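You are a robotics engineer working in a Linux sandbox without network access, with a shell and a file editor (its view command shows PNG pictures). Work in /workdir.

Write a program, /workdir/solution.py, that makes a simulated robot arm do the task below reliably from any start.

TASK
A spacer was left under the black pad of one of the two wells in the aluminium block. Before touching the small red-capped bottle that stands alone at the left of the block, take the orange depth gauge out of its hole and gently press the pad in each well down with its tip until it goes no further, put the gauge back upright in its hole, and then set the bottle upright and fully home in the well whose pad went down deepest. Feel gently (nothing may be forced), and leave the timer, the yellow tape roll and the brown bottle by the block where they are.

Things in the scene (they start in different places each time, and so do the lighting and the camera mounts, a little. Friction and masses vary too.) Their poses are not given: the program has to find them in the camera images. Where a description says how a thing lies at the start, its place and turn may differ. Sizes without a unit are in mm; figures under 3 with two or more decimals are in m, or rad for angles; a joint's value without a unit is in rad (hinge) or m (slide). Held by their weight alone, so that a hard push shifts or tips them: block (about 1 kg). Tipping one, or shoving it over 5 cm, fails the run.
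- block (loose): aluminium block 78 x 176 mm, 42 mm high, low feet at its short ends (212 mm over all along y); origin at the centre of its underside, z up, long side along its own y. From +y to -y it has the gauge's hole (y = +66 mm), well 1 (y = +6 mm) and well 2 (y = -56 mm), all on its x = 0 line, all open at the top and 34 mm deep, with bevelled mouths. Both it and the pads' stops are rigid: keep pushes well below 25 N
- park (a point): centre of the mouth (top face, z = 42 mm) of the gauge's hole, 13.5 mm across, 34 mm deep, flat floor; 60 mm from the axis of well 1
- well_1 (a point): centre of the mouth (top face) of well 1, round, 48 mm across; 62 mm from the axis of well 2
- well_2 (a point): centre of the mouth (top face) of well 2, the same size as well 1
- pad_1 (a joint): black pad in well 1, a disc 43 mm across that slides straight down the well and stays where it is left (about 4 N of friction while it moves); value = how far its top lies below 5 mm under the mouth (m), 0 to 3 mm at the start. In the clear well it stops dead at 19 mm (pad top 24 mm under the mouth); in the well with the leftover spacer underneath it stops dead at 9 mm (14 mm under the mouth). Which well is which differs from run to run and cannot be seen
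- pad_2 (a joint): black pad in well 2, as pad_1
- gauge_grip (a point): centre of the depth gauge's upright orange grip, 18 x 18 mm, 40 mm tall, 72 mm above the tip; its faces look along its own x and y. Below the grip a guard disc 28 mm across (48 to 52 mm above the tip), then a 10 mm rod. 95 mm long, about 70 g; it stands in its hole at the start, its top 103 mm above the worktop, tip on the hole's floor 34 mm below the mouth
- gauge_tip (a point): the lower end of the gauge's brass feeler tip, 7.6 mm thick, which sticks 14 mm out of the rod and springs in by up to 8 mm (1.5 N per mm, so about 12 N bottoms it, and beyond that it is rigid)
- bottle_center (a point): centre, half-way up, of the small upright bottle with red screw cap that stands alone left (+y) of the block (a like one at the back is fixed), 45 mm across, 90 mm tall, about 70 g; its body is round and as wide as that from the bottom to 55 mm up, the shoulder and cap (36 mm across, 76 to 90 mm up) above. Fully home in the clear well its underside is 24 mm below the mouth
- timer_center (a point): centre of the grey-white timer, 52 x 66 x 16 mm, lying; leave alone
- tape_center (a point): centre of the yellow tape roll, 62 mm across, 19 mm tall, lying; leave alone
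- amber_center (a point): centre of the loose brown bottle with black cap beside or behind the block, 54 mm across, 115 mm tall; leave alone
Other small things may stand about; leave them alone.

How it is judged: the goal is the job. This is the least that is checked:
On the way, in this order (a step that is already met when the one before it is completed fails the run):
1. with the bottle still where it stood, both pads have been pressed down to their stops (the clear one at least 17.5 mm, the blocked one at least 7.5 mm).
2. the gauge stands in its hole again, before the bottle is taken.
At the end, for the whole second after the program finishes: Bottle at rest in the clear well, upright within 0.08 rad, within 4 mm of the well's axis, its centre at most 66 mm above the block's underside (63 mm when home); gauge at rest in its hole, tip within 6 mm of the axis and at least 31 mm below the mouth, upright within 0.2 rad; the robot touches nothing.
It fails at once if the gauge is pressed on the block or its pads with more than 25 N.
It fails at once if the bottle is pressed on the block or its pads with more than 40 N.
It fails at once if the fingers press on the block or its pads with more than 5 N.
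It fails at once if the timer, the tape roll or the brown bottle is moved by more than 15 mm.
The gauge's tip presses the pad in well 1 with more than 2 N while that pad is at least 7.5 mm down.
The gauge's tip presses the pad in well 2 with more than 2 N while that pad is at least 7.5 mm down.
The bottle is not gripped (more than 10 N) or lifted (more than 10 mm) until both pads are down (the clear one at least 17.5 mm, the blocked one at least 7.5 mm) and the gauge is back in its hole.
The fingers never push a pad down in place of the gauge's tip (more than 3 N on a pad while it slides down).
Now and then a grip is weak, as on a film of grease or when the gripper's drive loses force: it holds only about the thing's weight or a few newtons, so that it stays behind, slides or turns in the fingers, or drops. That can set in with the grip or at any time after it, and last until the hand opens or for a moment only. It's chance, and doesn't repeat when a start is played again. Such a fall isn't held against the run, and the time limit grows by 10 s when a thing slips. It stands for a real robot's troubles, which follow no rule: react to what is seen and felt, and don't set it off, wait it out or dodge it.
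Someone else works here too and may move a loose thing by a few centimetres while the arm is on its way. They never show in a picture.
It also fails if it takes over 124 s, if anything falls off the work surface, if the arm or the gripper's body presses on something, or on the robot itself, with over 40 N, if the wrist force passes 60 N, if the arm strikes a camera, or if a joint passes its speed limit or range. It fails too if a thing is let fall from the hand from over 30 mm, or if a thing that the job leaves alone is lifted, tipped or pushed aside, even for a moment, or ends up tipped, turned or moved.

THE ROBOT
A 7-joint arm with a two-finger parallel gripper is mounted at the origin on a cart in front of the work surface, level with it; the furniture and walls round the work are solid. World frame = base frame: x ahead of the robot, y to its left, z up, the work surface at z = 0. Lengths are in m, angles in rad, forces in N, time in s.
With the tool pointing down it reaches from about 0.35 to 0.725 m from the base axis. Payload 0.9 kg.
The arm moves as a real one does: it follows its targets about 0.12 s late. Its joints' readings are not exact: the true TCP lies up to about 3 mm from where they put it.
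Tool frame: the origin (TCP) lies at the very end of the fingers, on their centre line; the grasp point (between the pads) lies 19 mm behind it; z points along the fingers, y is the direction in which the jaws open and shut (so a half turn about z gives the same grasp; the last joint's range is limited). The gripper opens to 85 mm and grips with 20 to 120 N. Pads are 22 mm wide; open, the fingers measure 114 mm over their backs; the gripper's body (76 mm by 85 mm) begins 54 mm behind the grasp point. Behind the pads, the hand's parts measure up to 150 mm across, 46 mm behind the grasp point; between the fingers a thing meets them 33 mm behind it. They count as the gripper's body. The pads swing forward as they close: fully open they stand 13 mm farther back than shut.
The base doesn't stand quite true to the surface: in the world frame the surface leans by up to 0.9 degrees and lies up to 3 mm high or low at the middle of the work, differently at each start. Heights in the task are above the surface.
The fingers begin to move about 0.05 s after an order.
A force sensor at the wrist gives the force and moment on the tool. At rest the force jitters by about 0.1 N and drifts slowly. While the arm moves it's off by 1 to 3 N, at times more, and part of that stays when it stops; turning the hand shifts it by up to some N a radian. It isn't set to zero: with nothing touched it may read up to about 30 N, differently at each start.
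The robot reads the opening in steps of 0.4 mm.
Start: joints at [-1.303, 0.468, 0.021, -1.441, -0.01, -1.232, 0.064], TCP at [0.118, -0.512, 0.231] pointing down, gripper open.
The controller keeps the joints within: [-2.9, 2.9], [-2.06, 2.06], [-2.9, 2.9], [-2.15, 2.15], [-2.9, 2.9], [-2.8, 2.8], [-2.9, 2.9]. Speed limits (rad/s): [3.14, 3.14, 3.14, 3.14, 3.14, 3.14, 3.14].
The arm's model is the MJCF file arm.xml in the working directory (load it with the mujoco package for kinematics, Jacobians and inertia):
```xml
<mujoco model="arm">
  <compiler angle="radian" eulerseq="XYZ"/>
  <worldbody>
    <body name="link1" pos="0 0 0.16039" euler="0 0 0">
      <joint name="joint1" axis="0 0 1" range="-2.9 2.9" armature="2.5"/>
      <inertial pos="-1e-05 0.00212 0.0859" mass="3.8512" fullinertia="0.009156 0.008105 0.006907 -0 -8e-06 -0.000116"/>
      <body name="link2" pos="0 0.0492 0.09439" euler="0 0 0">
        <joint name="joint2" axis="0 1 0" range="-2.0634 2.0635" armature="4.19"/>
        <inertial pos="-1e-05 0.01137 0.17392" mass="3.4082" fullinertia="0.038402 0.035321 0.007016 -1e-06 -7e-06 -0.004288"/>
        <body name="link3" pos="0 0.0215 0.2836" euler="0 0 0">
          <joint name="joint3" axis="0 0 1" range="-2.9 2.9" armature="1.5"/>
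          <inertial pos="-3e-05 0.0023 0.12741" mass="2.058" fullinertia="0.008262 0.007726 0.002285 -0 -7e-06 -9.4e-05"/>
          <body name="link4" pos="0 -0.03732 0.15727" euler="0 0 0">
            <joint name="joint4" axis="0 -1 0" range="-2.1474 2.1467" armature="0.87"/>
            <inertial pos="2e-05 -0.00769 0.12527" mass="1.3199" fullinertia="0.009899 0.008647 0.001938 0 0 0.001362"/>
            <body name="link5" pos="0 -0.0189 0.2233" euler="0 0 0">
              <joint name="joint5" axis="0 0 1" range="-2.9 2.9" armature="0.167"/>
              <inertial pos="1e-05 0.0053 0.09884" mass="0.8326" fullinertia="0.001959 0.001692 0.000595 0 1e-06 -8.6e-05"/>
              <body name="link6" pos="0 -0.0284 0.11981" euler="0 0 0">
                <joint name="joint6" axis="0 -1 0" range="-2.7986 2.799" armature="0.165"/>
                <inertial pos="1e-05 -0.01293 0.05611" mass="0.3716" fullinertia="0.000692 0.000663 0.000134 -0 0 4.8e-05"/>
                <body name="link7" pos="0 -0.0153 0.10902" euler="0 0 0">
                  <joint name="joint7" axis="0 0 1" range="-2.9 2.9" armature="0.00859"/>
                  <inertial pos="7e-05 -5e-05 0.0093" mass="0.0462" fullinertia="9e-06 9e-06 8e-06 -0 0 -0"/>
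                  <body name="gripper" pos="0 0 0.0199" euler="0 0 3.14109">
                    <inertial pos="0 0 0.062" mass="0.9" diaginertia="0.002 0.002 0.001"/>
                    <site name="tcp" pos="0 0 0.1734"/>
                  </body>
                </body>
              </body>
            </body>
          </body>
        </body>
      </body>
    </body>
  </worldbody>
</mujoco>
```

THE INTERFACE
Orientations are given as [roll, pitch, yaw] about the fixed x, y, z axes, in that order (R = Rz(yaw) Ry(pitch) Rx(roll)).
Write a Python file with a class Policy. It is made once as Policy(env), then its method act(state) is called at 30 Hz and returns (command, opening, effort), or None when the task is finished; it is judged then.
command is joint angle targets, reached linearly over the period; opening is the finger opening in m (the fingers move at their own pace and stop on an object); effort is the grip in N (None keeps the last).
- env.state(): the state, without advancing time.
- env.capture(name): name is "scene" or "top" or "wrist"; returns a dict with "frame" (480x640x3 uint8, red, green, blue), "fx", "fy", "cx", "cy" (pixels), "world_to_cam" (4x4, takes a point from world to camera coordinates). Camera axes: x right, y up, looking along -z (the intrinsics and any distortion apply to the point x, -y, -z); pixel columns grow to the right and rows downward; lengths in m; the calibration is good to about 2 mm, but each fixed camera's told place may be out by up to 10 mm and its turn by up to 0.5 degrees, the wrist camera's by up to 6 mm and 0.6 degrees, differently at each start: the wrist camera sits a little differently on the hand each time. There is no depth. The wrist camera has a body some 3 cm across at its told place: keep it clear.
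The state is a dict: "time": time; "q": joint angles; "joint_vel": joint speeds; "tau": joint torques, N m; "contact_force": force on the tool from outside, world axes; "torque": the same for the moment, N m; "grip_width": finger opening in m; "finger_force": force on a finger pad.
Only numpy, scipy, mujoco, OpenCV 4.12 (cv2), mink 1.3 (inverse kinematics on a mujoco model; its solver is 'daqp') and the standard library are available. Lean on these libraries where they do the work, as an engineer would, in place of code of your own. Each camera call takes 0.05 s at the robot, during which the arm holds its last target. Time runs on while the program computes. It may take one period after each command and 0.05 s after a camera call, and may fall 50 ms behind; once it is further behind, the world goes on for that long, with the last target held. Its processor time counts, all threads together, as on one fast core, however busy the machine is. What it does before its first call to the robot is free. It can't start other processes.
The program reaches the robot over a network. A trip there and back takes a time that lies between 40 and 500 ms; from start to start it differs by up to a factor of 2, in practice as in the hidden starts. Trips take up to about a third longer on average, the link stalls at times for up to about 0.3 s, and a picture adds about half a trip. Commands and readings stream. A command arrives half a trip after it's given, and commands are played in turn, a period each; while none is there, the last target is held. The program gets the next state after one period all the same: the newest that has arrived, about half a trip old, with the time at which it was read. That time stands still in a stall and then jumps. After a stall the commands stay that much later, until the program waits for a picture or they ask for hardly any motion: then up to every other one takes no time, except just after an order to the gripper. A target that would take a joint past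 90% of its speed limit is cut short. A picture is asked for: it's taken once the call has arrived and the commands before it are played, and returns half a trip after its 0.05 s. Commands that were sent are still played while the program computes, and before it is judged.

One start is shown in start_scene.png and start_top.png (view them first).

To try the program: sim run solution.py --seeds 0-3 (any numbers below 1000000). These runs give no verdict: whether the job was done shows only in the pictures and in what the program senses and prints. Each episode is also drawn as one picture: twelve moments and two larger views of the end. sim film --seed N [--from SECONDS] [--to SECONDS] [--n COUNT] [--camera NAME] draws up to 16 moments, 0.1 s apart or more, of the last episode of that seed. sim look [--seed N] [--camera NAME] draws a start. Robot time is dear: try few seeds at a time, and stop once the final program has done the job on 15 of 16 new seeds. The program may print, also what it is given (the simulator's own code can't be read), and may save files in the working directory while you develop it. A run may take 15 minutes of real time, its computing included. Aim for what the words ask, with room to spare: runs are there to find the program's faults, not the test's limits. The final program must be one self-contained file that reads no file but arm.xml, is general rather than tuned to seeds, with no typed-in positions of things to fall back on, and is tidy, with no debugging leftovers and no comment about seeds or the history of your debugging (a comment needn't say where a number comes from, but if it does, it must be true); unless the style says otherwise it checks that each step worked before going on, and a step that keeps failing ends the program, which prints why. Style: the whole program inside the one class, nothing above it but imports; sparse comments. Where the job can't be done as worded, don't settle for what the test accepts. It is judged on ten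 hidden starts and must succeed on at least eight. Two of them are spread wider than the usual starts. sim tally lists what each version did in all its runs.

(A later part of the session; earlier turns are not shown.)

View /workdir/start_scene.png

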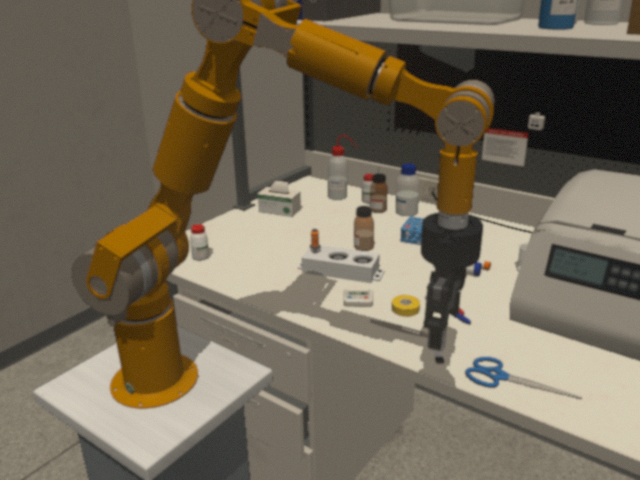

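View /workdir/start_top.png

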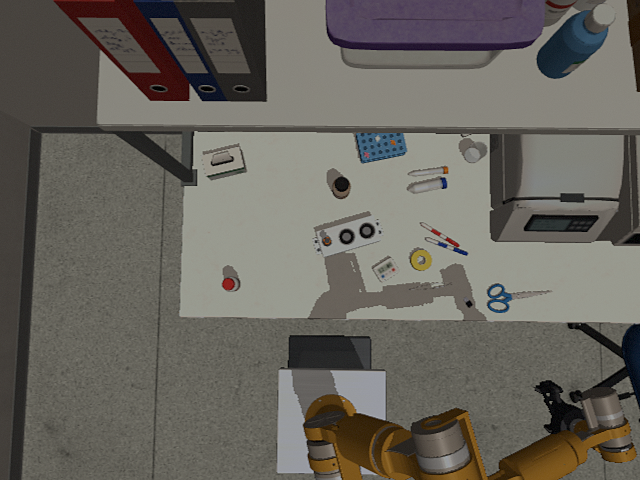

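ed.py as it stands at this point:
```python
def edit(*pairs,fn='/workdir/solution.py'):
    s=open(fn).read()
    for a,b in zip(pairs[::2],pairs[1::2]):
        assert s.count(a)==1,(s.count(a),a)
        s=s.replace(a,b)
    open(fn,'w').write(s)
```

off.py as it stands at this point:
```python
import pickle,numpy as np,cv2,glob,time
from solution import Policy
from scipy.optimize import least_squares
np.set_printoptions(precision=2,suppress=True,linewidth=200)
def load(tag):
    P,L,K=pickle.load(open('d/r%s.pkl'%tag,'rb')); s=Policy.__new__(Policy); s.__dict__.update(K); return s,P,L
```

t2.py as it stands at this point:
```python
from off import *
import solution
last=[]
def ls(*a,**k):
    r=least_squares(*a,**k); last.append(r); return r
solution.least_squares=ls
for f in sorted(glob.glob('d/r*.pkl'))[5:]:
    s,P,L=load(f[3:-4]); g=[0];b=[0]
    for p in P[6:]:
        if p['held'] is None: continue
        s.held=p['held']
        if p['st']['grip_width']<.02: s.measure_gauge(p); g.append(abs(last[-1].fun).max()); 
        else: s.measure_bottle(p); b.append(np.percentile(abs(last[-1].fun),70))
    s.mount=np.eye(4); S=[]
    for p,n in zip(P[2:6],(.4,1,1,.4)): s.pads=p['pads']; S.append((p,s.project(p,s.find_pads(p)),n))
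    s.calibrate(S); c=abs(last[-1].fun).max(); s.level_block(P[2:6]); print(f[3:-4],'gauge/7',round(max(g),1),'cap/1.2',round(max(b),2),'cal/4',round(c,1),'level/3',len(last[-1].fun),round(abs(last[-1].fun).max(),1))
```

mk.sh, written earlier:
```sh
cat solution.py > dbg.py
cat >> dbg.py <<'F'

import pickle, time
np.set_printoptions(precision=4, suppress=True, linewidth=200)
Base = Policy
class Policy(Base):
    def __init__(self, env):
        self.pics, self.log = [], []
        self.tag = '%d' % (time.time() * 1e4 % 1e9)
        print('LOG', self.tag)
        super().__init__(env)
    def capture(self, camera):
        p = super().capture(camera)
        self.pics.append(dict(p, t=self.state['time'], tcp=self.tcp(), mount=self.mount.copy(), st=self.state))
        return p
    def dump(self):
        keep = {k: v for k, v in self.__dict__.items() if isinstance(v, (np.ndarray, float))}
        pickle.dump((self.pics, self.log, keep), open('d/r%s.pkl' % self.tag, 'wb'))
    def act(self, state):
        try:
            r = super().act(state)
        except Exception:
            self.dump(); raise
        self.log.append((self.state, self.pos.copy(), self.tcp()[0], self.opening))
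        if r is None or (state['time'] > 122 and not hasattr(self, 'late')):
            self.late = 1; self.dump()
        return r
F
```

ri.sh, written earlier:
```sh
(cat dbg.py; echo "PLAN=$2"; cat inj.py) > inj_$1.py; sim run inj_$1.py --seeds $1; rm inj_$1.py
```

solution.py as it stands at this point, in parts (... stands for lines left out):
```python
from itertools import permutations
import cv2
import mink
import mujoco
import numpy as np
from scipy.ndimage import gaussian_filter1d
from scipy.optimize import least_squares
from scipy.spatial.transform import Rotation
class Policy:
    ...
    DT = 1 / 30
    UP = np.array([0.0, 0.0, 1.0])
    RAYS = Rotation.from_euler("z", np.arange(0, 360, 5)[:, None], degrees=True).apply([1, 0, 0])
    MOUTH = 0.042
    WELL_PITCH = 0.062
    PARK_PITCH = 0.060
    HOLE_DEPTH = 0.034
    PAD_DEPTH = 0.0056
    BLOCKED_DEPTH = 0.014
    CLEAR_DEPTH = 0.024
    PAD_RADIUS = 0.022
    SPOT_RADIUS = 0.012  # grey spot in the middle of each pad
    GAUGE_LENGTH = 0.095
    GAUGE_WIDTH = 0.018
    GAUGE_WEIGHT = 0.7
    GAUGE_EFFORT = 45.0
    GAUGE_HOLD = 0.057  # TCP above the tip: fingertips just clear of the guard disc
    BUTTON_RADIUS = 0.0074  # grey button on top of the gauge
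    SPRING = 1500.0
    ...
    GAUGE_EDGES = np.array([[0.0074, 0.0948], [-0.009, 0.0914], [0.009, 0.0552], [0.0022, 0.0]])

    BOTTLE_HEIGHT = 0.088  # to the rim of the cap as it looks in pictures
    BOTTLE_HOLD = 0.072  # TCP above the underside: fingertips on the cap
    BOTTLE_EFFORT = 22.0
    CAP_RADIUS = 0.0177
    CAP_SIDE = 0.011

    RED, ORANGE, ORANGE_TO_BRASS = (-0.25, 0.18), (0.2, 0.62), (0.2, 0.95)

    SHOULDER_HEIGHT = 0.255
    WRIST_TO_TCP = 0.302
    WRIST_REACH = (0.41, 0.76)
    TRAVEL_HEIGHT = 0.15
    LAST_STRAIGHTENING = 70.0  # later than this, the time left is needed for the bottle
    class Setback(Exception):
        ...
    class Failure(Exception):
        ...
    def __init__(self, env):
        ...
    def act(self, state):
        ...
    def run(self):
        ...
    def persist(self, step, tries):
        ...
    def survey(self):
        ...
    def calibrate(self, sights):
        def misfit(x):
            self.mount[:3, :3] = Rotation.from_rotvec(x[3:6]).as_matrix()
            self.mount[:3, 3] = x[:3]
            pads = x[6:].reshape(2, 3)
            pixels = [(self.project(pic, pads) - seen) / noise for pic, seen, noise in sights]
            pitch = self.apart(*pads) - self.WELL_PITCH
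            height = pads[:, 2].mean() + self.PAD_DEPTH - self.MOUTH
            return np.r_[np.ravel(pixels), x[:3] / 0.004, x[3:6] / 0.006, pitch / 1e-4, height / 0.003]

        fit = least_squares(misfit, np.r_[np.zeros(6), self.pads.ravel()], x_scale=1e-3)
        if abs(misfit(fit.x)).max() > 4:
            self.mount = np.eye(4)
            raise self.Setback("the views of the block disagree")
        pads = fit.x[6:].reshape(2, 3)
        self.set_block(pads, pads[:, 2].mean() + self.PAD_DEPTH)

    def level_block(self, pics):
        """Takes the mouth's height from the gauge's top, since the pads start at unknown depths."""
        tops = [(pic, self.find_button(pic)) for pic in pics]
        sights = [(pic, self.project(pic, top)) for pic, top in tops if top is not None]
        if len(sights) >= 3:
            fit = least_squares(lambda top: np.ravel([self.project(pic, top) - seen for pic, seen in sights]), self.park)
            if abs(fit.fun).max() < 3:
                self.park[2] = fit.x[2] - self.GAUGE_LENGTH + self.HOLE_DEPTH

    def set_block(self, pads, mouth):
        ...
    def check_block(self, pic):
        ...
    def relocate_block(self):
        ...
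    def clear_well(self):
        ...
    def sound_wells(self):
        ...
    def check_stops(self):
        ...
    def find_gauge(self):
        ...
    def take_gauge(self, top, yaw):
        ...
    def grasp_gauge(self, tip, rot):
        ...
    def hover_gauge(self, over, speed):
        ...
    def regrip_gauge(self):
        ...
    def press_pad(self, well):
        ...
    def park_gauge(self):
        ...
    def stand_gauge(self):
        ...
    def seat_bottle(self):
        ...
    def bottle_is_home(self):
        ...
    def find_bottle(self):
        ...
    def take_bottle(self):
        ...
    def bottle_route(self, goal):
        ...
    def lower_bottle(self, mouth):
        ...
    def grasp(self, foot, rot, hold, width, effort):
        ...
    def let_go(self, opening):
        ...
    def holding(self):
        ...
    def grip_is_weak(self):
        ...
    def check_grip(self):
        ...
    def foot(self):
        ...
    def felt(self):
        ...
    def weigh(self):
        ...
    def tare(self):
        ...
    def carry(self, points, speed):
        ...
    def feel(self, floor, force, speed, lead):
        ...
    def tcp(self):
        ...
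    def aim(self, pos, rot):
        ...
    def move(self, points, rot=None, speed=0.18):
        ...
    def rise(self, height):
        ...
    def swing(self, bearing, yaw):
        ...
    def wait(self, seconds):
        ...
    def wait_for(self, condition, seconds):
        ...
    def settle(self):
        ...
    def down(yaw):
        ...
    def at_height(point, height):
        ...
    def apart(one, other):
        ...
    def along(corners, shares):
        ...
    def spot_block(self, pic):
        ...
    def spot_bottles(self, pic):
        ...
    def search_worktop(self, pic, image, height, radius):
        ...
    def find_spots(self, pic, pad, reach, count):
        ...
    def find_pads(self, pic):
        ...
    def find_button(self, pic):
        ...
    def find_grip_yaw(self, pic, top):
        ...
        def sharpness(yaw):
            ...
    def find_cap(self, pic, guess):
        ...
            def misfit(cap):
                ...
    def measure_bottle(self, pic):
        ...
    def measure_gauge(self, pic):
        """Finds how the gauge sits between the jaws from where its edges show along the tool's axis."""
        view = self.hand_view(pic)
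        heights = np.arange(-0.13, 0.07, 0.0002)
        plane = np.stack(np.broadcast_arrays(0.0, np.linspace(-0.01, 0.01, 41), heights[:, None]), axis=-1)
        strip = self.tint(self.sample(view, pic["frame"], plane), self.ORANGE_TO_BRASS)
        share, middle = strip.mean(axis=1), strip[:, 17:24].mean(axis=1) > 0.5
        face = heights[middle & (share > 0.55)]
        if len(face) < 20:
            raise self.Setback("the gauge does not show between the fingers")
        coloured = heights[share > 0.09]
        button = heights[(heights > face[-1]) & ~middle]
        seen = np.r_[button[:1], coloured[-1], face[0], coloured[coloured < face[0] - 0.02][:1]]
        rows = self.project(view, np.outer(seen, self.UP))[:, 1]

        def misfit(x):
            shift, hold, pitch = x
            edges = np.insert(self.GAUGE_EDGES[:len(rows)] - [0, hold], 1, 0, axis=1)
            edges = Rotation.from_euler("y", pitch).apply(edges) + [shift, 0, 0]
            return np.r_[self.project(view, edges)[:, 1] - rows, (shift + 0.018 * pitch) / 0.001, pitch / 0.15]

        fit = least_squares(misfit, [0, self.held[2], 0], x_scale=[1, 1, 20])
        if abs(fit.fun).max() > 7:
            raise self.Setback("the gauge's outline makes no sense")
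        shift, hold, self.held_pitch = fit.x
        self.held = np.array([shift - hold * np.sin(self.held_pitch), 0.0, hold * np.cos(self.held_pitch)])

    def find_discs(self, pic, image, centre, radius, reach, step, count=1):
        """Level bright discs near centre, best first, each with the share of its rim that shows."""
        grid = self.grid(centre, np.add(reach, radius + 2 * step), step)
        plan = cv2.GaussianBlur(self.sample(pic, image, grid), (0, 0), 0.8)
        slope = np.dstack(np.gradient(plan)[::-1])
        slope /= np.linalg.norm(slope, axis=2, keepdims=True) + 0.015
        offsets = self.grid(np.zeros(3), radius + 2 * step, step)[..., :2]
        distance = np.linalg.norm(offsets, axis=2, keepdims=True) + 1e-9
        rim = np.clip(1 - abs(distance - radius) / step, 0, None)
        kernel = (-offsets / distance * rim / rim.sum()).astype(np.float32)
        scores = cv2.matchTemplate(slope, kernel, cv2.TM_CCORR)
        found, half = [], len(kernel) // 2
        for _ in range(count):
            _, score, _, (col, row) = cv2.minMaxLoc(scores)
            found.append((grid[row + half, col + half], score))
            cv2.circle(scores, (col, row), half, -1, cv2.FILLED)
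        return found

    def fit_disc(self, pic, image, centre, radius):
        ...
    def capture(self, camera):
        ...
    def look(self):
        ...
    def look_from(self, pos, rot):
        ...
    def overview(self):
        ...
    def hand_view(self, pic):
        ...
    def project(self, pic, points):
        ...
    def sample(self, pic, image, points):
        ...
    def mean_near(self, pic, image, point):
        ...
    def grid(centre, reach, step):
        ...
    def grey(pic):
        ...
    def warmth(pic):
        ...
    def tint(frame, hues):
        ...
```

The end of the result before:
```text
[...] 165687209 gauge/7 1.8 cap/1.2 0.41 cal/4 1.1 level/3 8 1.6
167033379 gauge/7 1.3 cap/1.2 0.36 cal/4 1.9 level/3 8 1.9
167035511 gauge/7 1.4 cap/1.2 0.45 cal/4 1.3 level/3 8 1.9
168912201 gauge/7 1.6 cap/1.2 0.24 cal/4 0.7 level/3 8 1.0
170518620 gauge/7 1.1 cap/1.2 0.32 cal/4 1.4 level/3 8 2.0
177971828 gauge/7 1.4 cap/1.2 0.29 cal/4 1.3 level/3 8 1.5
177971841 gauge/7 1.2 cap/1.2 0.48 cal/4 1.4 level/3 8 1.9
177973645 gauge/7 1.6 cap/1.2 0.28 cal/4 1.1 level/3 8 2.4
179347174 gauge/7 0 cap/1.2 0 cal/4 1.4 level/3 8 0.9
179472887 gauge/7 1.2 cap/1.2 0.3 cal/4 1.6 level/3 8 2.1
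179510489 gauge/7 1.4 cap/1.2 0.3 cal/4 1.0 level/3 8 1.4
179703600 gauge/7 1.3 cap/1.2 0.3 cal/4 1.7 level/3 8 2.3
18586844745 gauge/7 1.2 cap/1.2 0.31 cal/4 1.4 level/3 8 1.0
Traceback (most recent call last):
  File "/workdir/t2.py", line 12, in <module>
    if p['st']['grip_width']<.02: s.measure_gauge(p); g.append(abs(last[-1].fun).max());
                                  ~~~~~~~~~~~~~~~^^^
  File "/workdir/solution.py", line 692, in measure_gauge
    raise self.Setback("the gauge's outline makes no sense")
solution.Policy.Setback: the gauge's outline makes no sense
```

```bash
cd /workdir; python - <<'E'
from ed import edit
edit('''            fit = least_squares(lambda top: np.ravel([self.project(pic, top) - seen for pic, seen in sights]), self.park)
            if abs(fit.fun).max() < 3:''','''            fit = least_squares(lambda top: np.ravel([self.project(pic, top) - seen for pic, seen in sights]),
                                self.park)
            if abs(fit.fun).max() < 4.5:''')
E
sim run solution.py --seeds 100-107
```

```text
seed 100: ran (80.08 s)
  peaks (forces smoothed over 0.04 s; joint_speed as a share of its limit): {'wrist_N': 9.28, 'joint_speed': 0.42}
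  printed:
    Pad 1 stops 14.8 mm under the mouth
    Pad 2 stops 24.6 mm under the mouth
    Done: the bottle is home in well 2
seed 101: ran (57.01 s, 0.1 s of it while the program computed)
  peaks (forces smoothed over 0.04 s; joint_speed as a share of its limit): {'wrist_N': 9.15, 'joint_speed': 0.42}
  printed:
    31.6 s: the gauge was slipping; trying again
    Pad 1 stops 24.4 mm under the mouth
    49.5 s: the gauge's outline makes no sense; trying again
    50.7 s: the gauge's outline makes no sense; trying again
    51.9 s: the gauge's outline makes no sense; trying again
    53.1 s: the gauge's outline makes no sense; trying again
    54.3 s: the gauge's outline makes no sense; trying again
    Stopped: sound_wells failed 7 times, last because the gauge's outline makes no sense
seed 102: ran (78.51 s, 0.19 s of it while the program computed)
  peaks (forces smoothed over 0.04 s; joint_speed as a share of its limit): {'wrist_N': 10.6, 'joint_speed': 0.44}; upsets: ['bottle was moved 26 mm at 4.2 s']
  printed:
    Pad 1 stops 25.2 mm under the mouth
    Pad 2 stops 15.6 mm under the mouth
    Done: the bottle is home in well 1
seed 103: ran (82.73 s)
  peaks (forces smoothed over 0.04 s; joint_speed as a share of its limit): {'wrist_N': 8.76, 'joint_speed': 0.42}; upsets: ['bottle was moved 18 mm at 5.8 s']
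  printed:
    Pad 1 stops 13.8 mm under the mouth
    Pad 2 stops 23.7 mm under the mouth
    Done: the bottle is home in well 2
seed 104: ran (90.1 s, 0.12 s of it while the program computed)
  peaks (forces smoothed over 0.04 s; joint_speed as a share of its limit): {'wrist_N': 9.53, 'joint_speed': 0.47}
  printed:
    Pad 1 stops 14.8 mm under the mouth
    Pad 2 stops 25.5 mm under the mouth
    Done: the bottle is home in well 2
seed 105: ran (89.03 s, 0.16 s of it while the program computed)
  peaks (forces smoothed over 0.04 s; joint_speed as a share of its limit): {'wrist_N': 9.36, 'joint_speed': 0.42}; upsets: ['bottle was moved 29 mm at 59.8 s']
  printed:
    Pad 1 stops 24.8 mm under the mouth
    Pad 2 stops 14.7 mm under the mouth
    Done: the bottle is home in well 1
seed 106: ran (80.87 s, 0.07 s of it while the program computed)
  peaks (forces smoothed over 0.04 s; joint_speed as a share of its limit): {'wrist_N': 9.13, 'joint_speed': 0.45}
  printed:
    Pad 1 stops 24.2 mm under the mouth
    Pad 2 stops 14.7 mm under the mouth
    Done: the bottle is home in well 1
seed 107: ran (83.44 s, 0.07 s of it while the program computed)
  peaks (forces smoothed over 0.04 s; joint_speed as a share of its limit): {'wrist_N': 9.41, 'joint_speed': 0.55}
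  printed:
    Pad 1 stops 25.0 mm under the mouth
    Pad 2 stops 14.6 mm under the mouth
    Done: the bottle is home in well 1
seed 100 drawn, picture: /workdir/pics/film_34_100.png
seed 101 drawn, picture: /workdir/pics/film_34_101.png
seed 102 drawn, picture: /workdir/pics/film_34_102.png
seed 103 drawn, picture: /workdir/pics/film_34_103.png
seed 104 drawn, picture: /workdir/pics/film_34_104.png
seed 105 drawn, picture: /workdir/pics/film_34_105.png
seed 106 drawn, picture: /workdir/pics/film_34_106.png
seed 107 drawn, picture: /workdir/pics/film_34_107.png
8 run
```

```bash
cd /workdir; sim film --seed 101 --from 39 --to 50 --n 16 --camera wrist; cp $(ls -t pics/part* | head -1) f.png; sim film --seed 101 --from 19 --to 34 --n 16 --camera wrist; cp $(ls -t pics/part* | head -1) m.png
```

View /workdir/f.png

View /workdir/m.png

```text
picture: /workdir/pics/part_4_101.png
picture: /workdir/pics/part_5_101.png
```

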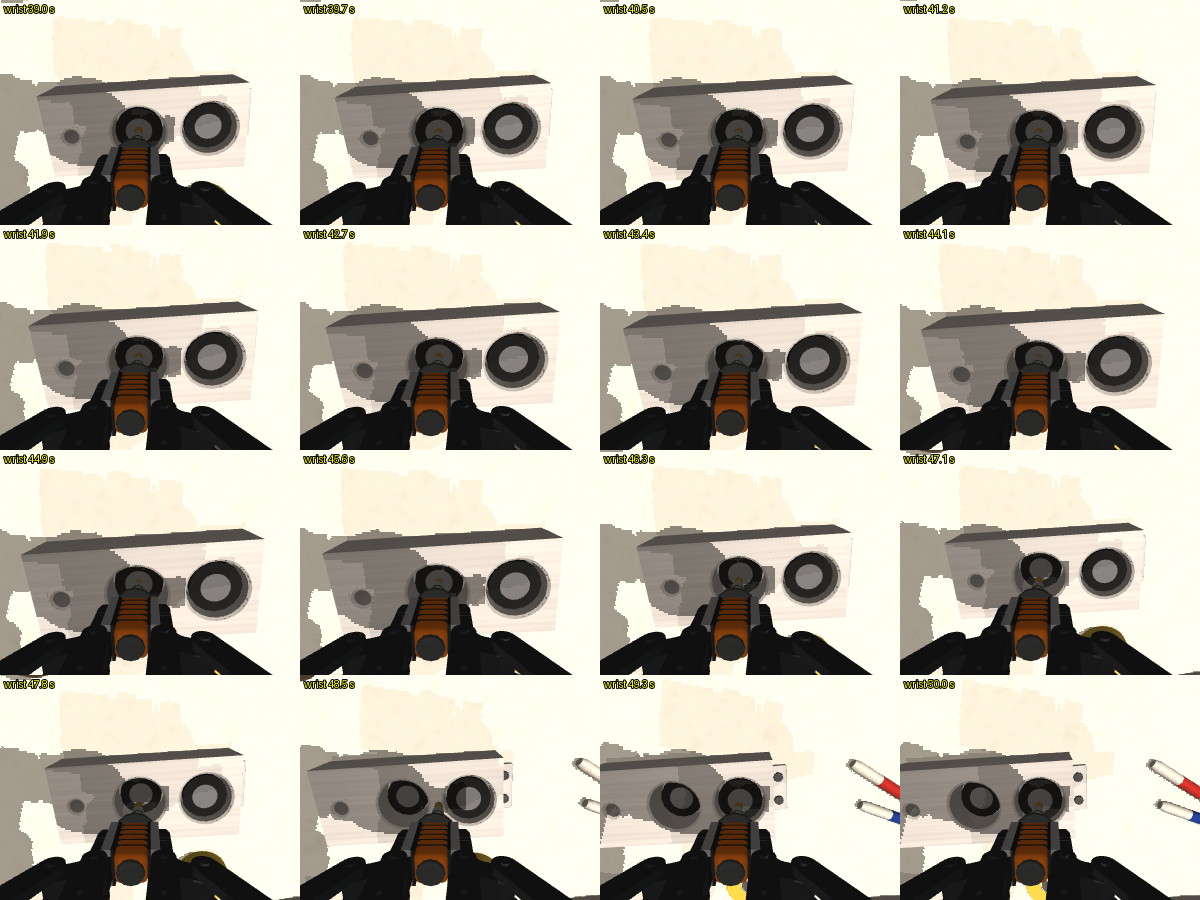

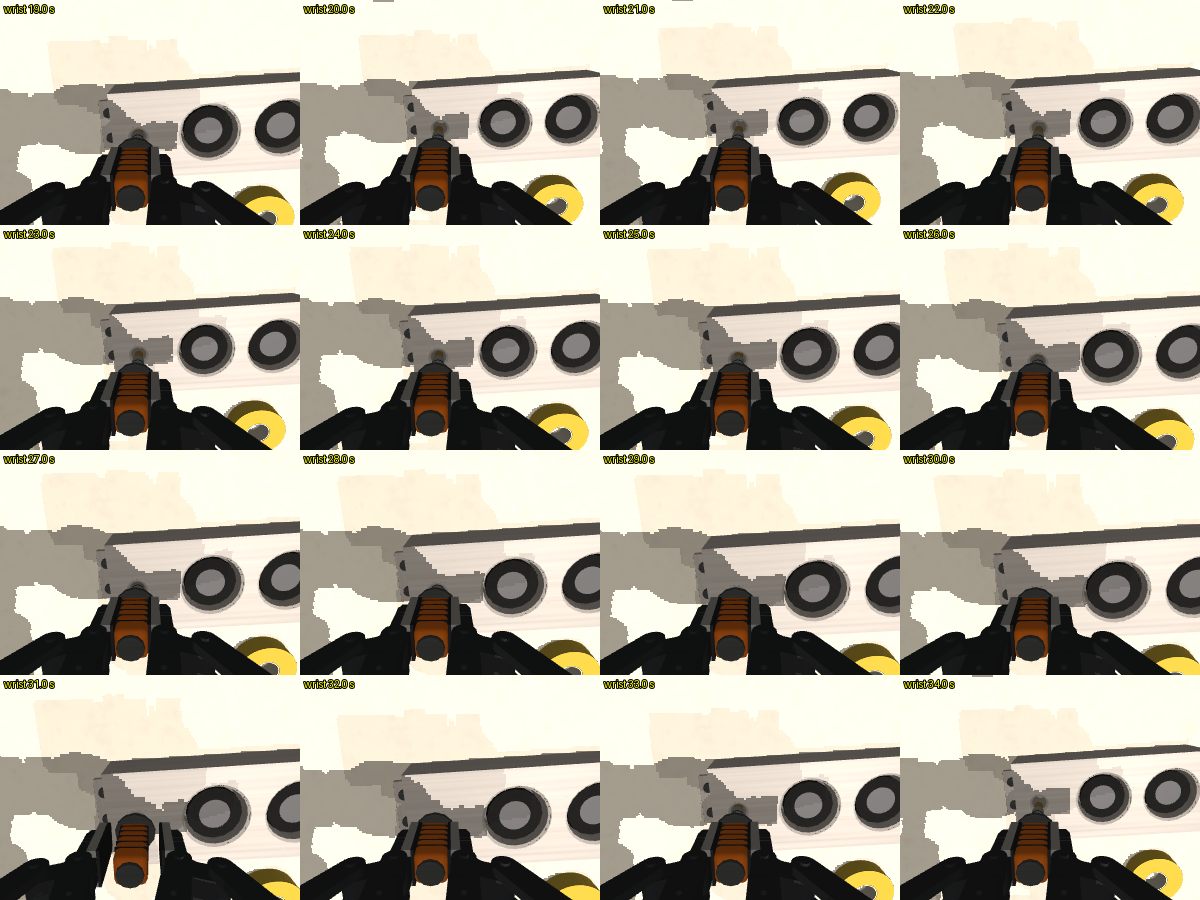

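```bash
cd /workdir; python - <<'E'
from ed import edit
s=open('solution.py').read()
a=s.index('        heights = np.arange(-0.13'); b=s.index('        def misfit(x):\n            shift, hold')
s=s[:a]+'        rows = self.find_gauge_edges(view)\n\n'+s[b:]
open('solution.py','w').write(s)
edit('''    def find_discs(self''','''    def find_gauge_edges(self, view):
        """Picture rows of GAUGE_EDGES, without the tip if the guard disc hides it."""
        heights = np.arange(-0.13, 0.07, 0.0002)
        plane = np.stack(np.broadcast_arrays(0.0, np.linspace(-0.01, 0.01, 41), heights[:, None]), axis=-1)
        strip = self.sample(view, view["frame"], plane)
        orange = self.tint(strip, self.ORANGE)
        share, middle = orange.mean(axis=1), orange[:, 17:24].mean(axis=1) > 0.5
        face = heights[middle & (share > 0.55)]
        if len(face) < 20:
            raise self.Setback("the gauge does not show between the fingers")

        # The ribs leave short gaps in the orange; whatever follows a long gap is background.
        def run_end(run):
            return run[np.argmax(np.diff(run, append=np.inf) > 0.005)]

        button = heights[(heights > run_end(face)) & ~middle]
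        top = run_end(heights[(share > 0.09) & (heights >= face[0])])
        tip = heights[(self.tint(strip, self.ORANGE_TO_BRASS).mean(axis=1) > 0.09) & (heights < face[0] - 0.02)]
        return self.project(view, np.outer(np.r_[button[:1], top, face[0], tip[:1]], self.UP))[:, 1]

    def find_discs(self''','(0.2, 0.62)','(0.2, 0.57)')
E
cat > t2.py <<'E'
from off import *
import solution
last=[]
def ls(*a,**k):
    r=least_squares(*a,**k); last.append(r); return r
solution.least_squares=ls
def hue(f):
    r,g,b=cv2.split(f.astype(np.float32)); return ((g-b)/np.maximum(r-b,1))[r-b>.4*(r+15)]
for f in sorted(glob.glob('d/r*.pkl'))[1:]:
    s,P,L=load(f[3:-4]); g=[0];H=[];N=[];hs=[[.4]];D=[0]
    for p in P[6:]:
        if not .015<p['st']['grip_width']<.02: continue
        s.held=s.UP*.057; s.measure_gauge(p); g.append(abs(last[-1].fun).max()); H.append(round(float(s.held[2])*1e3)); N.append(len(last[-1].fun)); hs.append(hue(p['frame'][330:440,240:320]))
        h=s.held; q=dict(p,frame=p['frame'].copy()); m=(s.grey(p)>.6)&(s.warmth(p)<.3); m[:410]=0; q['frame'][m]=(200,160,60); s.measure_gauge(q); D.append(abs(s.held-h).max()*1e3)
    t=hue(P[1]['frame'][200:290,370:440]); t=t[t>.55]
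    print(f[3:-4],round(max(g),1),H,set(N),'hue',np.percentile(np.concatenate(hs),[2,50,98]),'tape',np.percentile(t,[5,50]),'yellow bg',round(max(D),1),s.find_button(P[6]) is not None)
E
python t2.py
```

```text
159543464 1.5 [57, 57, 57, 57, 57, 57] {6} hue [0.31 0.41 0.44] tape [0.92 1.  ] yellow bg 0.4 True
159543983 1.7 [57, 57, 57, 57, 57, 57] {6} hue [0.3  0.42 0.45] tape [0.98 1.01] yellow bg 0.0 True
159545727 1.5 [59, 58, 58, 58, 58, 58, 59, 59, 59, 59, 59, 59, 59, 59, 58, 58, 58, 58] {6} hue [0.32 0.4  0.43] tape [1.01 1.04] yellow bg 0.4 True
159546069 1.6 [57, 57, 57, 57, 57, 57] {6} hue [0.33 0.41 0.43] tape [0.99 1.05] yellow bg 0.4 True
165685649 1.8 [56, 56, 56, 56, 56, 56] {6} hue [0.3  0.41 0.43] tape [0.75 0.78] yellow bg 0.0 True
165685839 1.1 [57, 57, 57, 57, 57, 57] {6} hue [0.31 0.42 0.44] tape [0.76 0.79] yellow bg 0.0 True
165685942 1.0 [58, 58, 58, 58, 58, 58] {6} hue [0.27 0.41 0.43] tape [0.96 1.06] yellow bg 0.0 True
165687209 1.8 [56, 56, 56, 56, 56, 56] {6} hue [0.32 0.39 0.43] tape [0.92 1.02] yellow bg 0.0 True
167033379 1.3 [57, 58, 58, 58, 58, 57] {6} hue [0.34 0.44 0.46] tape [0.92 1.01] yellow bg 0.0 True
167035511 1.4 [56, 56, 56, 57, 57, 56] {6} hue [0.32 0.41 0.44] tape [0.79 0.8 ] yellow bg 0.0 True
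168912201 1.6 [56, 56, 77, 56, 56, 56, 56] {6} hue [0.33 0.4  0.44] tape [0.75 0.79] yellow bg 0.4 True
Traceback (most recent call last):
  File "/workdir/t2.py", line 13, in <module>
    s.held=s.UP*.057; s.measure_gauge(p); g.append(abs(last[-1].fun).max()); H.append(round(float(s.held[2])*1e3)); N.append(len(last[-1].fun)); hs.append(hue(p['frame'][330:440,240:320]))
                      ~~~~~~~~~~~~~~~^^^
  File "/workdir/solution.py", line 683, in measure_gauge
    raise self.Setback("the gauge's outline makes no sense")
solution.Policy.Setback: the gauge's outline makes no sense
```

```bash
cd /workdir; cat > t.py <<'E'
from off import *
I=[]
for tag,t in ((170518620,20.5),(170518620,41.2),(18716895581,33.6),(168912201,30.9),(168912201,20.3)):
    s,P,L=load(tag); p=min(P,key=lambda p:abs(p['t']-t)); v=s.hand_view(p)
    h=np.arange(-0.13, 0.07, 0.0002); pl=np.stack(np.broadcast_arrays(0.0, np.linspace(-0.01, 0.01, 101), h[:, None]), axis=-1); st=s.sample(v,p['frame'],pl)
    I+=[cv2.convertScaleAbs(st[:,:,::-1],alpha=2),np.dstack([s.tint(st,s.ORANGE)*255]*3).astype(np.uint8)]; print(s.find_gauge_edges(v))
cv2.imwrite('m.png',np.hstack(I))
E
python t.py
```

View /workdir/m.png

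```text
[323.53 337.09 275.6 ]
[363.1  411.2  297.03 261.7 ]
[342.56 382.98 288.61 258.04]
[358.89 402.96 296.97 261.12]
[403.43 453.09 323.81 278.85]
```

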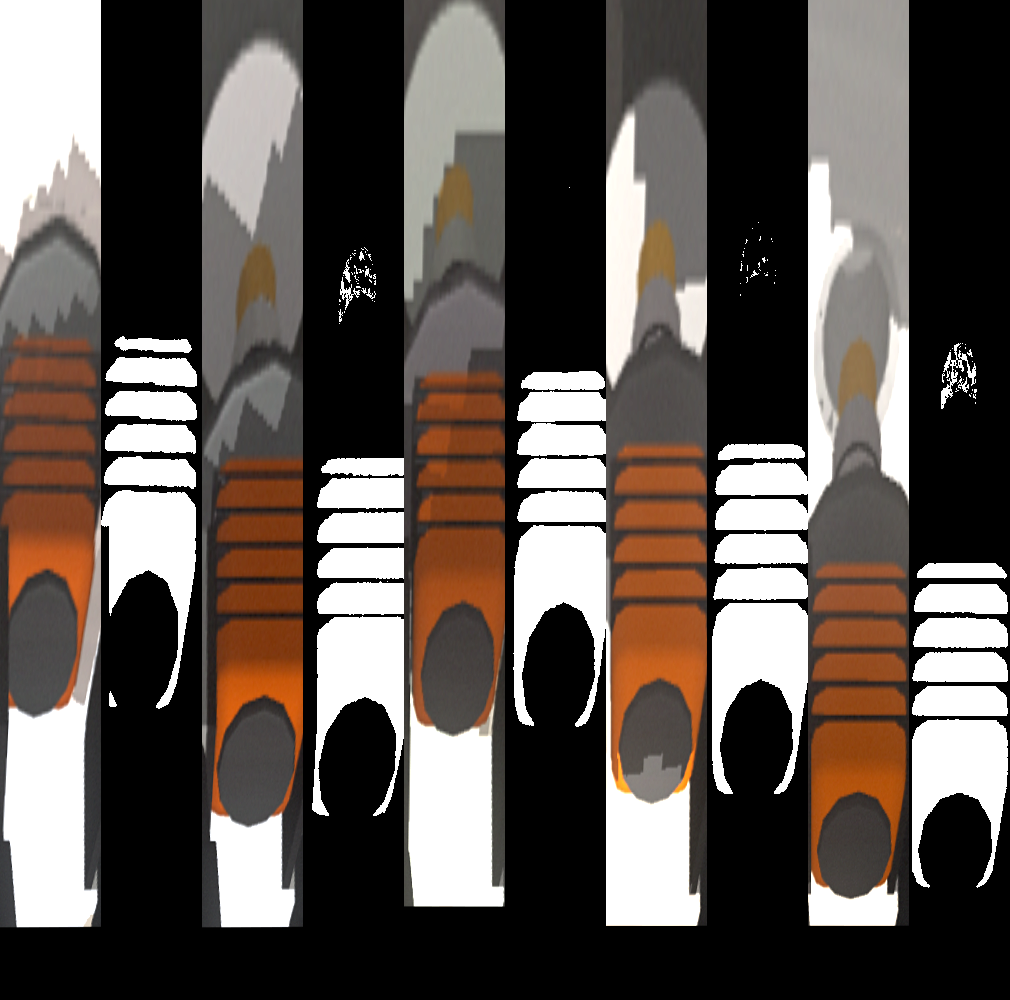

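```bash
cd /workdir; python - <<'E'
from ed import edit
edit('''
        # The ribs leave short gaps in the orange; whatever follows a long gap is background.
        def run_end(run):
            return run[np.argmax(np.diff(run, append=np.inf) > 0.005)]

        button = heights[(heights > run_end(face)) & ~middle]
        top = run_end(heights[(share > 0.09) & (heights >= face[0])])
''','''        # The ribs leave short gaps in the orange; the first long one is the button.
        shoulder = face[np.argmax(np.diff(face, append=np.inf) > 0.005)]
        button = heights[(heights > shoulder) & ~middle]
        top = heights[(share > 0.07) & (heights < shoulder + 0.03)][-1]
''',
'''        def misfit(x):
            shift, hold''','''        def misfit(x, used):
            shift, hold''',
'''            return np.r_[self.project(view, edges)[:, 1] - rows, (shift + 0.018 * pitch) / 0.001, pitch / 0.15]

        fit = least_squares(misfit, [0, self.held[2], 0], x_scale=[1, 1, 20])
        if abs(fit.fun).max() > 7:
            raise''','''            pixels = self.project(view, edges)[:, 1] - rows
            return np.r_[pixels * used[:len(rows)], (shift + 0.018 * pitch) / 0.001, pitch / 0.15]

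        # The grip's top edge borders on the background and is left out if it does not fit.
        for used in ([1, 1, 1, 1], [1, 0, 1, 1]):
            fit = least_squares(misfit, [0, self.held[2], 0], x_scale=[1, 1, 20], args=(used,))
            if abs(fit.fun).max() < 6:
                break
        else:
            raise''')
E
python t2.py | tail -12; sim run solution.py --seeds 101; sim run solution.py --seeds 200-207
```

```text
167035511 1.4 [56, 56, 56, 57, 57, 56] {6} hue [0.32 0.41 0.44] tape [0.79 0.8 ] yellow bg 0.0 True
168912201 1.6 [56, 56, 77, 56, 56, 56, 55] {6} hue [0.33 0.4  0.44] tape [0.75 0.79] yellow bg 0.4 True
170518620 1.1 [97, 59, 59, 59, 72, 59, 59, 59, 59, 59, 59] {5, 6} hue [0.3  0.38 0.42] tape [1.01 1.03] yellow bg 0.5 True
177971828 1.4 [58, 58, 58, 57, 57, 58] {6} hue [0.31 0.38 0.42] tape [0.95 1.04] yellow bg 0.4 True
177971841 1.2 [57, 57, 57, 56, 56, 57] {6} hue [0.3  0.42 0.44] tape [0.75 0.79] yellow bg 0.4 True
177973645 1.6 [57, 56, 57, 57, 57, 57] {6} hue [0.32 0.42 0.45] tape [0.83 0.9 ] yellow bg 0.4 True
179347174 0 [] set() hue [0.4 0.4 0.4] tape [0.77 0.79] yellow bg 0 True
179472887 1.2 [57, 57, 57, 57, 57, 57] {6} hue [0.33 0.41 0.44] tape [0.89 0.92] yellow bg 0.0 True
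179510489 1.4 [57, 57, 57, 57, 57, 57] {6} hue [0.29 0.42 0.45] tape [0.96 1.02] yellow bg 0.4 True
179703600 1.3 [57, 57, 57, 57, 57, 57] {6} hue [0.29 0.4  0.43] tape [0.74 0.77] yellow bg 0.0 True
18586844745 1.2 [57, 58, 57, 57, 57, 57] {6} hue [0.38 0.43 0.46] tape [0.77 0.79] yellow bg 0.4 True
18716895581 1.4 [61, 61, 92, 58, 57, 57] {6} hue [0.31 0.38 0.42] tape [0.95 1.04] yellow bg 0.4 True
seed 101: ran (90.19 s, 0.11 s of it while the program computed)
  peaks (forces smoothed over 0.04 s; joint_speed as a share of its limit): {'wrist_N': 11.61, 'joint_speed': 0.42}
  printed:
    Pad 1 stops 23.7 mm under the mouth
    Pad 2 stops 13.1 mm under the mouth
    Done: the bottle is home in well 1
seed 101 drawn, picture: /workdir/pics/film_35_101.png
1 run
seed 200: ran (98.62 s, 0.17 s of it while the program computed)
  peaks (forces smoothed over 0.04 s; joint_speed as a share of its limit): {'wrist_N': 8.74, 'joint_speed': 0.41}
  printed:
    30.9 s: the gauge was slipping; trying again
    Pad 1 stops 15.0 mm under the mouth
    Pad 2 stops 24.9 mm under the mouth
    Done: the bottle is home in well 2
seed 201: ran (89.93 s, 0.12 s of it while the program computed)
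  peaks (forces smoothed over 0.04 s; joint_speed as a share of its limit): {'wrist_N': 9.15, 'joint_speed': 0.49}
  printed:
    Pad 1 stops 15.6 mm under the mouth
    Pad 2 stops 26.1 mm under the mouth
    Done: the bottle is home in well 2
seed 202: ran (83.2 s, 0.07 s of it while the program computed)
  peaks (forces smoothed over 0.04 s; joint_speed as a share of its limit): {'wrist_N': 9.28, 'joint_speed': 0.41}
  printed:
    Pad 1 stops 24.8 mm under the mouth
    Pad 2 stops 15.2 mm under the mouth
    Done: the bottle is home in well 1
seed 203: ran (88.42 s, 0.12 s of it while the program computed)
  peaks (forces smoothed over 0.04 s; joint_speed as a share of its limit): {'wrist_N': 8.84, 'joint_speed': 0.41}; upsets: ['bottle was moved 23 mm at 58.1 s']
  printed:
    Pad 1 stops 14.5 mm under the mouth
    Pad 2 stops 24.1 mm under the mouth
    Done: the bottle is home in well 2
seed 204: ran (78.78 s, 0.11 s of it while the program computed)
  peaks (forces smoothed over 0.04 s; joint_speed as a share of its limit): {'wrist_N': 9.67, 'joint_speed': 0.54}
  printed:
    Pad 1 stops 14.5 mm under the mouth
    Pad 2 stops 24.9 mm under the mouth
    Done: the bottle is home in well 2
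seed 205: ran (92.72 s)
  peaks (forces smoothed over 0.04 s; joint_speed as a share of its limit): {'wrist_N': 9.01, 'joint_speed': 0.41}; upsets: ['bottle was moved 21 mm at 62.1 s']
  printed:
    Pad 1 stops 15.4 mm under the mouth
    Pad 2 stops 25.7 mm under the mouth
    Done: the bottle is home in well 2
seed 206: ran (86.65 s, 0.05 s of it while the program computed)
  peaks (forces smoothed over 0.04 s; joint_speed as a share of its limit): {'wrist_N': 9.34, 'joint_speed': 0.42}; upsets: ['bottle was moved 22 mm at 58.6 s']
  printed:
    Pad 1 stops 25.0 mm under the mouth
    Pad 2 stops 14.9 mm under the mouth
    Done: the bottle is home in well 1
seed 207: ran (89.15 s, 0.06 s of it while the program computed)
  peaks (forces smoothed over 0.04 s; joint_speed as a share of its limit): {'wrist_N': 9.8, 'joint_speed': 0.41}; upsets: ['bottle was moved 16 mm at 13.7 s']
  printed:
    Pad 1 stops 24.7 mm under the mouth
    Pad 2 stops 14.7 mm under the mouth
    Done: the bottle is home in well 1
seed 200 drawn, picture: /workdir/pics/film_43_200.png
seed 201 drawn, picture: /workdir/pics/film_43_201.png
seed 202 drawn, picture: /workdir/pics/film_43_202.png
seed 203 drawn, picture: /workdir/pics/film_43_203.png
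seed 204 drawn, picture: /workdir/pics/film_43_204.png
seed 205 drawn, picture: /workdir/pics/film_43_205.png
seed 206 drawn, picture: /workdir/pics/film_43_206.png
seed 207 drawn, picture: /workdir/pics/film_43_207.png
8 run
```

```bash
cd /workdir; sim run solution.py --seeds 208-215 | grep -v drawn; sim tally | tail -3; python -c "
import cv2,numpy as np,glob
I=[]
for s in range(200,216):
    i=cv2.resize(cv2.imread(glob.glob(f'pics/film_*_{s}.png')[0])[675:,:600],(480,360)); cv2.putText(i,str(s),(5,45),0,.8,(0,160,0),2); I.append(i)
cv2.imwrite('m.png',np.vstack([np.hstack(I[k:k+4]) for k in range(0,16,4)]))"
```

View /workdir/m.png

```text
seed 208: ran (83.28 s, 0.12 s of it while the program computed)
  peaks (forces smoothed over 0.04 s; joint_speed as a share of its limit): {'wrist_N': 9.29, 'joint_speed': 0.47}
  printed:
    Pad 1 stops 25.2 mm under the mouth
    Pad 2 stops 15.6 mm under the mouth
    Done: the bottle is home in well 1
seed 209: ran (78.32 s, 0.07 s of it while the program computed)
  peaks (forces smoothed over 0.04 s; joint_speed as a share of its limit): {'wrist_N': 9.19, 'joint_speed': 0.4}
  printed:
    Pad 1 stops 24.1 mm under the mouth
    Pad 2 stops 13.9 mm under the mouth
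    Done: the bottle is home in well 1
seed 210: ran (89.0 s, 0.12 s of it while the program computed)
  peaks (forces smoothed over 0.04 s; joint_speed as a share of its limit): {'wrist_N': 8.88, 'joint_speed': 0.41}; upsets: ['bottle was moved 23 mm at 59.1 s']
  printed:
    Pad 1 stops 23.8 mm under the mouth
    Pad 2 stops 13.5 mm under the mouth
    Done: the bottle is home in well 1
seed 211: ran (91.26 s, 0.17 s of it while the program computed)
  peaks (forces smoothed over 0.04 s; joint_speed as a share of its limit): {'wrist_N': 11.43, 'joint_speed': 0.53}; upsets: ['bottle was moved 22 mm at 54.0 s']
  printed:
    Pad 1 stops 14.5 mm under the mouth
    Pad 2 stops 24.8 mm under the mouth
    61.6 s: the bottle was slipping; trying again
    Done: the bottle is home in well 2
seed 212: ran (84.79 s, 0.13 s of it while the program computed)
  peaks (forces smoothed over 0.04 s; joint_speed as a share of its limit): {'wrist_N': 10.06, 'joint_speed': 0.47}
  printed:
    Pad 1 stops 24.0 mm under the mouth
    Pad 2 stops 13.9 mm under the mouth
    Done: the bottle is home in well 1
seed 213: ran (85.17 s, 0.12 s of it while the program computed)
  peaks (forces smoothed over 0.04 s; joint_speed as a share of its limit): {'wrist_N': 9.03, 'joint_speed': 0.49}
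  printed:
    Pad 1 stops 14.7 mm under the mouth
    Pad 2 stops 24.8 mm under the mouth
    Done: the bottle is home in well 2
seed 214: ran (89.36 s, 0.12 s of it while the program computed)
  peaks (forces smoothed over 0.04 s; joint_speed as a share of its limit): {'wrist_N': 12.3, 'joint_speed': 0.52}; upsets: ['bottle was moved 24 mm at 15.3 s']
  printed:
    Pad 1 stops 24.9 mm under the mouth
    Pad 2 stops 15.5 mm under the mouth
    Done: the bottle is home in well 1
seed 215: ran (88.21 s, 0.13 s of it while the program computed)
  peaks (forces smoothed over 0.04 s; joint_speed as a share of its limit): {'wrist_N': 9.02, 'joint_speed': 0.42}; upsets: ['bottle was moved 25 mm at 52.3 s']
  printed:
    Pad 1 stops 14.4 mm under the mouth
    Pad 2 stops 24.1 mm under the mouth
    59.8 s: the bottle was slipping; trying again
    Done: the bottle is home in well 2
8 run
version 10, inj_16.py: 1 runs, on seeds 16; peak wrist force 12 N, highest fall 10 mm, largest shift of a thing to be left alone 0 mm
version 11, solution.py: 8 runs, on seeds 100-107; peak wrist force 11 N, highest fall 0 mm, largest shift of a thing to be left alone 1 mm
version 12, solution.py as it stands: 17 runs, on seeds 101,200-215; peak wrist force 12 N, highest fall 0 mm, largest shift of a thing to be left alone 1 mm
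```

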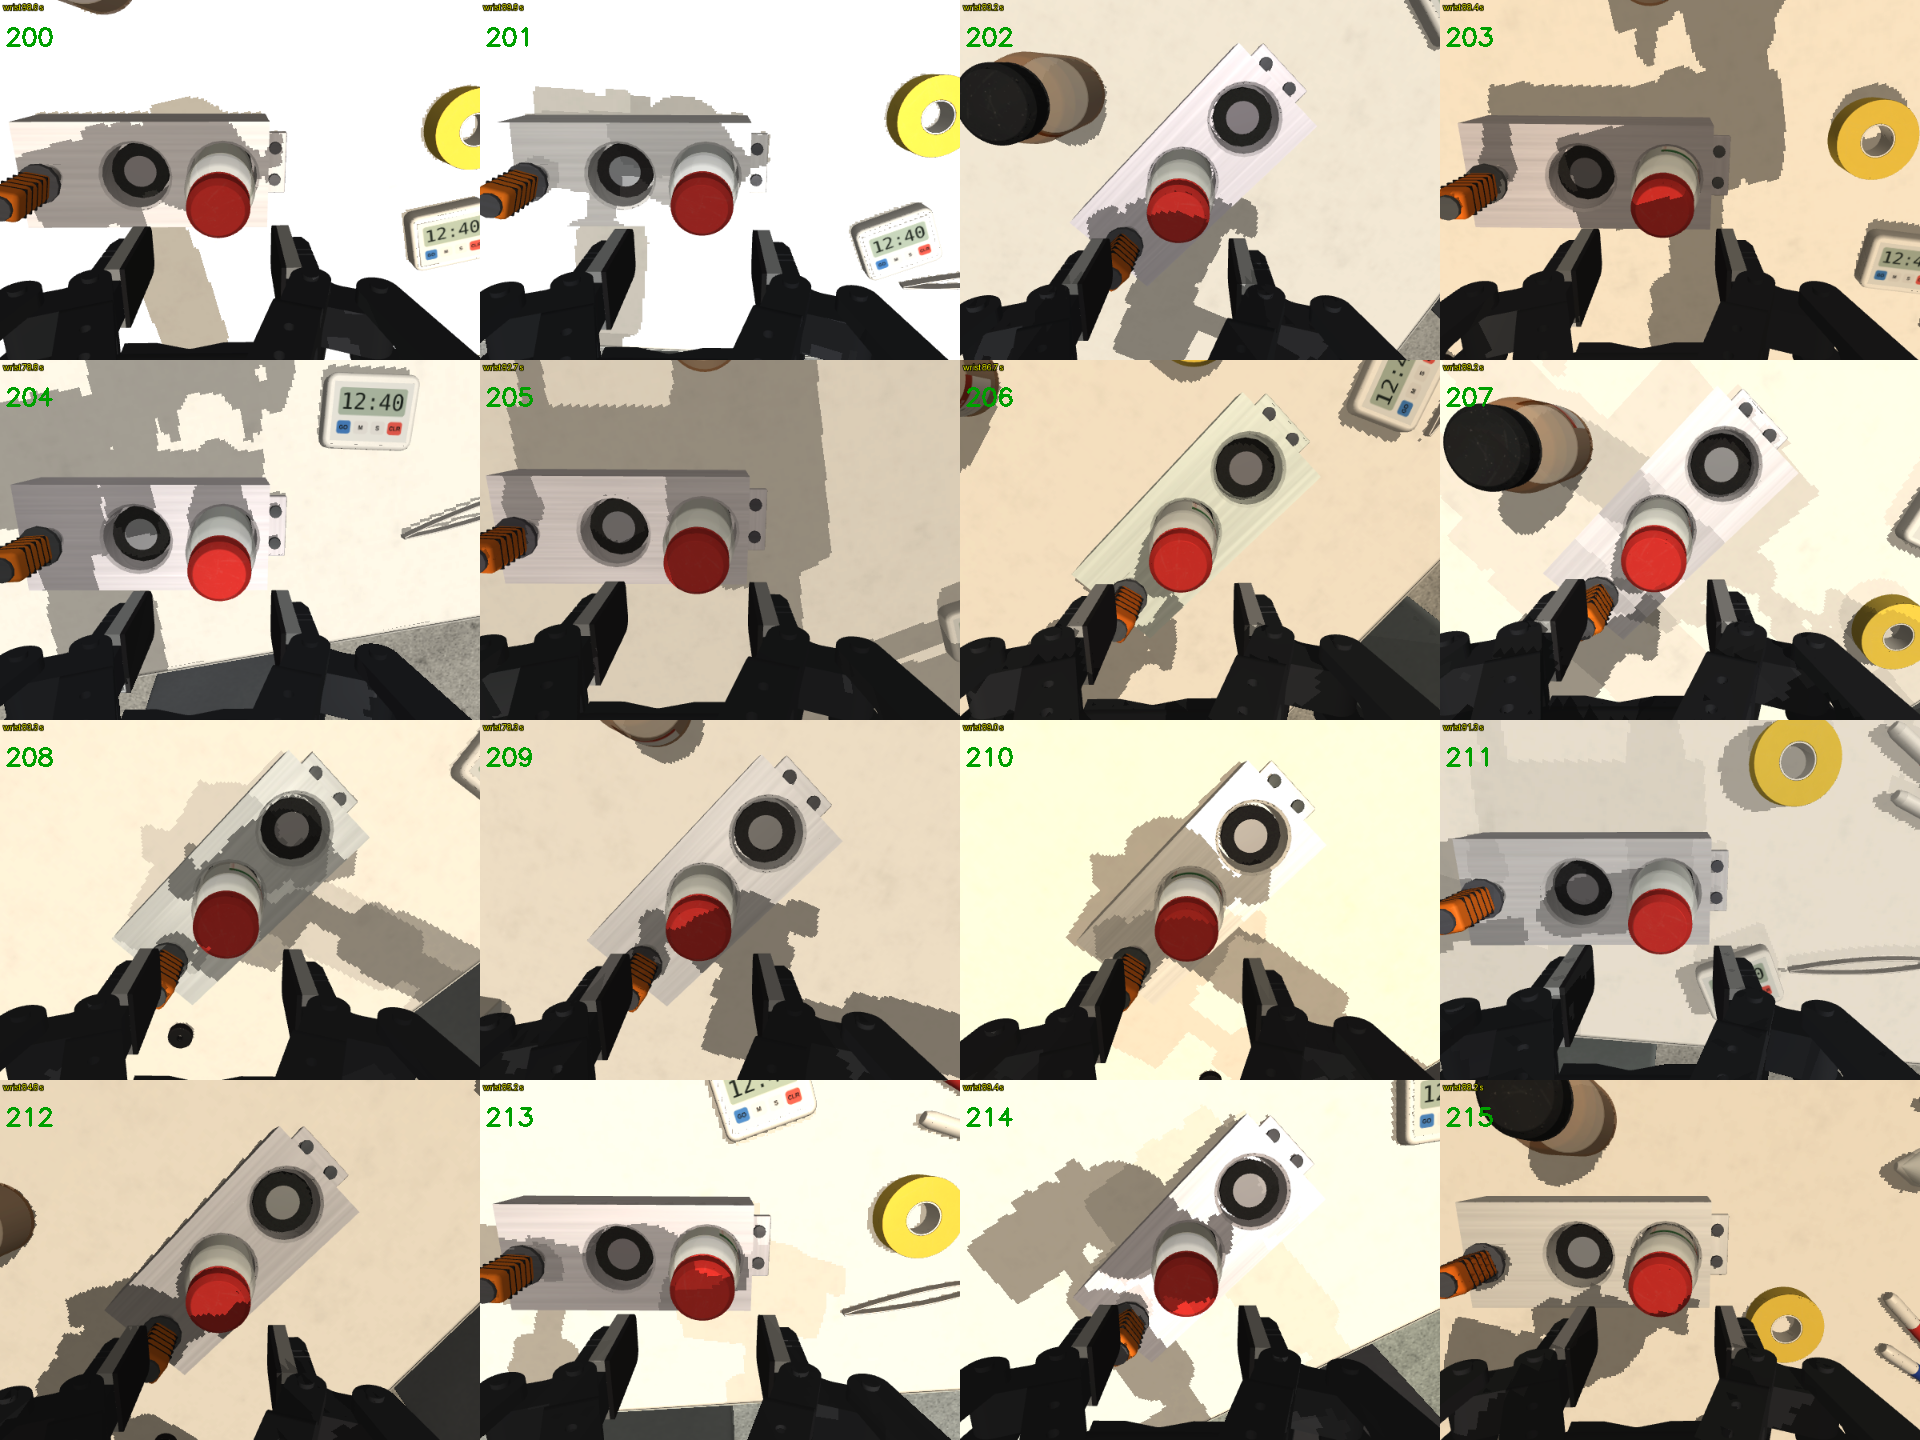

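```bash
cd /workdir; python - <<'E'
import ast,re
s=open('solution.py').read(); t=ast.parse(s)
print([type(n).__name__ for n in t.body], len(s.splitlines()), max(map(len,s.splitlines())))
names=re.findall(r'def (\w+)',s)+re.findall(r'^    ([A-Z_]+) =',s,re.M)
print('unused',[n for n in names if len(re.findall(r'\b%s\b'%n,s))<2])
E
grep -n '#\|print(\|open(\|seed' solution.py; rm -rf d __pycache__ p0.py p1.py t.py t2.py dbg.py inj.py ed.py off.py plot.py show.py mk.sh ri.sh o.txt l.txt m*.png f.png; ls; sim tally | tail -1
```

```text
['ImportFrom', 'Import', 'Import', 'Import', 'Import', 'ImportFrom', 'ImportFrom', 'ImportFrom', 'ClassDef'] 799 117
unused ['__init__', 'act']
31:    SPOT_RADIUS = 0.012  # grey spot in the middle of each pad
37:    GAUGE_HOLD = 0.057  # TCP above the tip: fingertips just clear of the guard disc
38:    BUTTON_RADIUS = 0.0074  # grey button on top of the gauge
40:    # Edges seen in hand as (towards the camera, above the tip): button, grip's top and bottom, tip.
43:    BOTTLE_HEIGHT = 0.088  # to the rim of the cap as it looks in pictures
44:    BOTTLE_HOLD = 0.072  # TCP above the underside: fingertips on the cap
55:    LAST_STRAIGHTENING = 70.0  # later than this, the time left is needed for the bottle
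75:        self.mount = np.eye(4)  # correction to the wrist camera's told pose
79:        self.held = None  # the foot in the tool frame
98:            print(f"Stopped: {failure}")
106:        print(f"Done: the bottle is home in well {self.clear_well() + 1}")
115:                print(f"{self.state['time']:.1f} s: {setback}; trying again")
117:    # The block
188:    # The gauge
225:        # Past a small lean the rod rests on the hole's rim and the tip swings the other way.
239:            # Jaws that stay too far apart have met the guard disc.
286:        # A gauge that slid up in the fingers made the stop seem that much deeper.
288:        print(f"Pad {well + 1} stops {(self.park[2] - self.stops[well]) * 1000:.1f} mm under the mouth")
316:    # The bottle
320:        # Beside the gauge the hand is turned to keep a finger clear of it.
418:    # Holding and feeling
506:    # Motion
580:    # Finding things in pictures
682:        # The grip's top edge borders on the background and is left out if it does not fit.
702:        # The ribs leave short gaps in the orange; the first long one is the button.
738:    # Cameras
arm.xml
pics
solution.py
start_scene.png
start_top.png
version 12, solution.py as it stands: 17 runs, on seeds 101,200-215; peak wrist force 12 N, highest fall 0 mm, largest shift of a thing to be left alone 1 mm
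```

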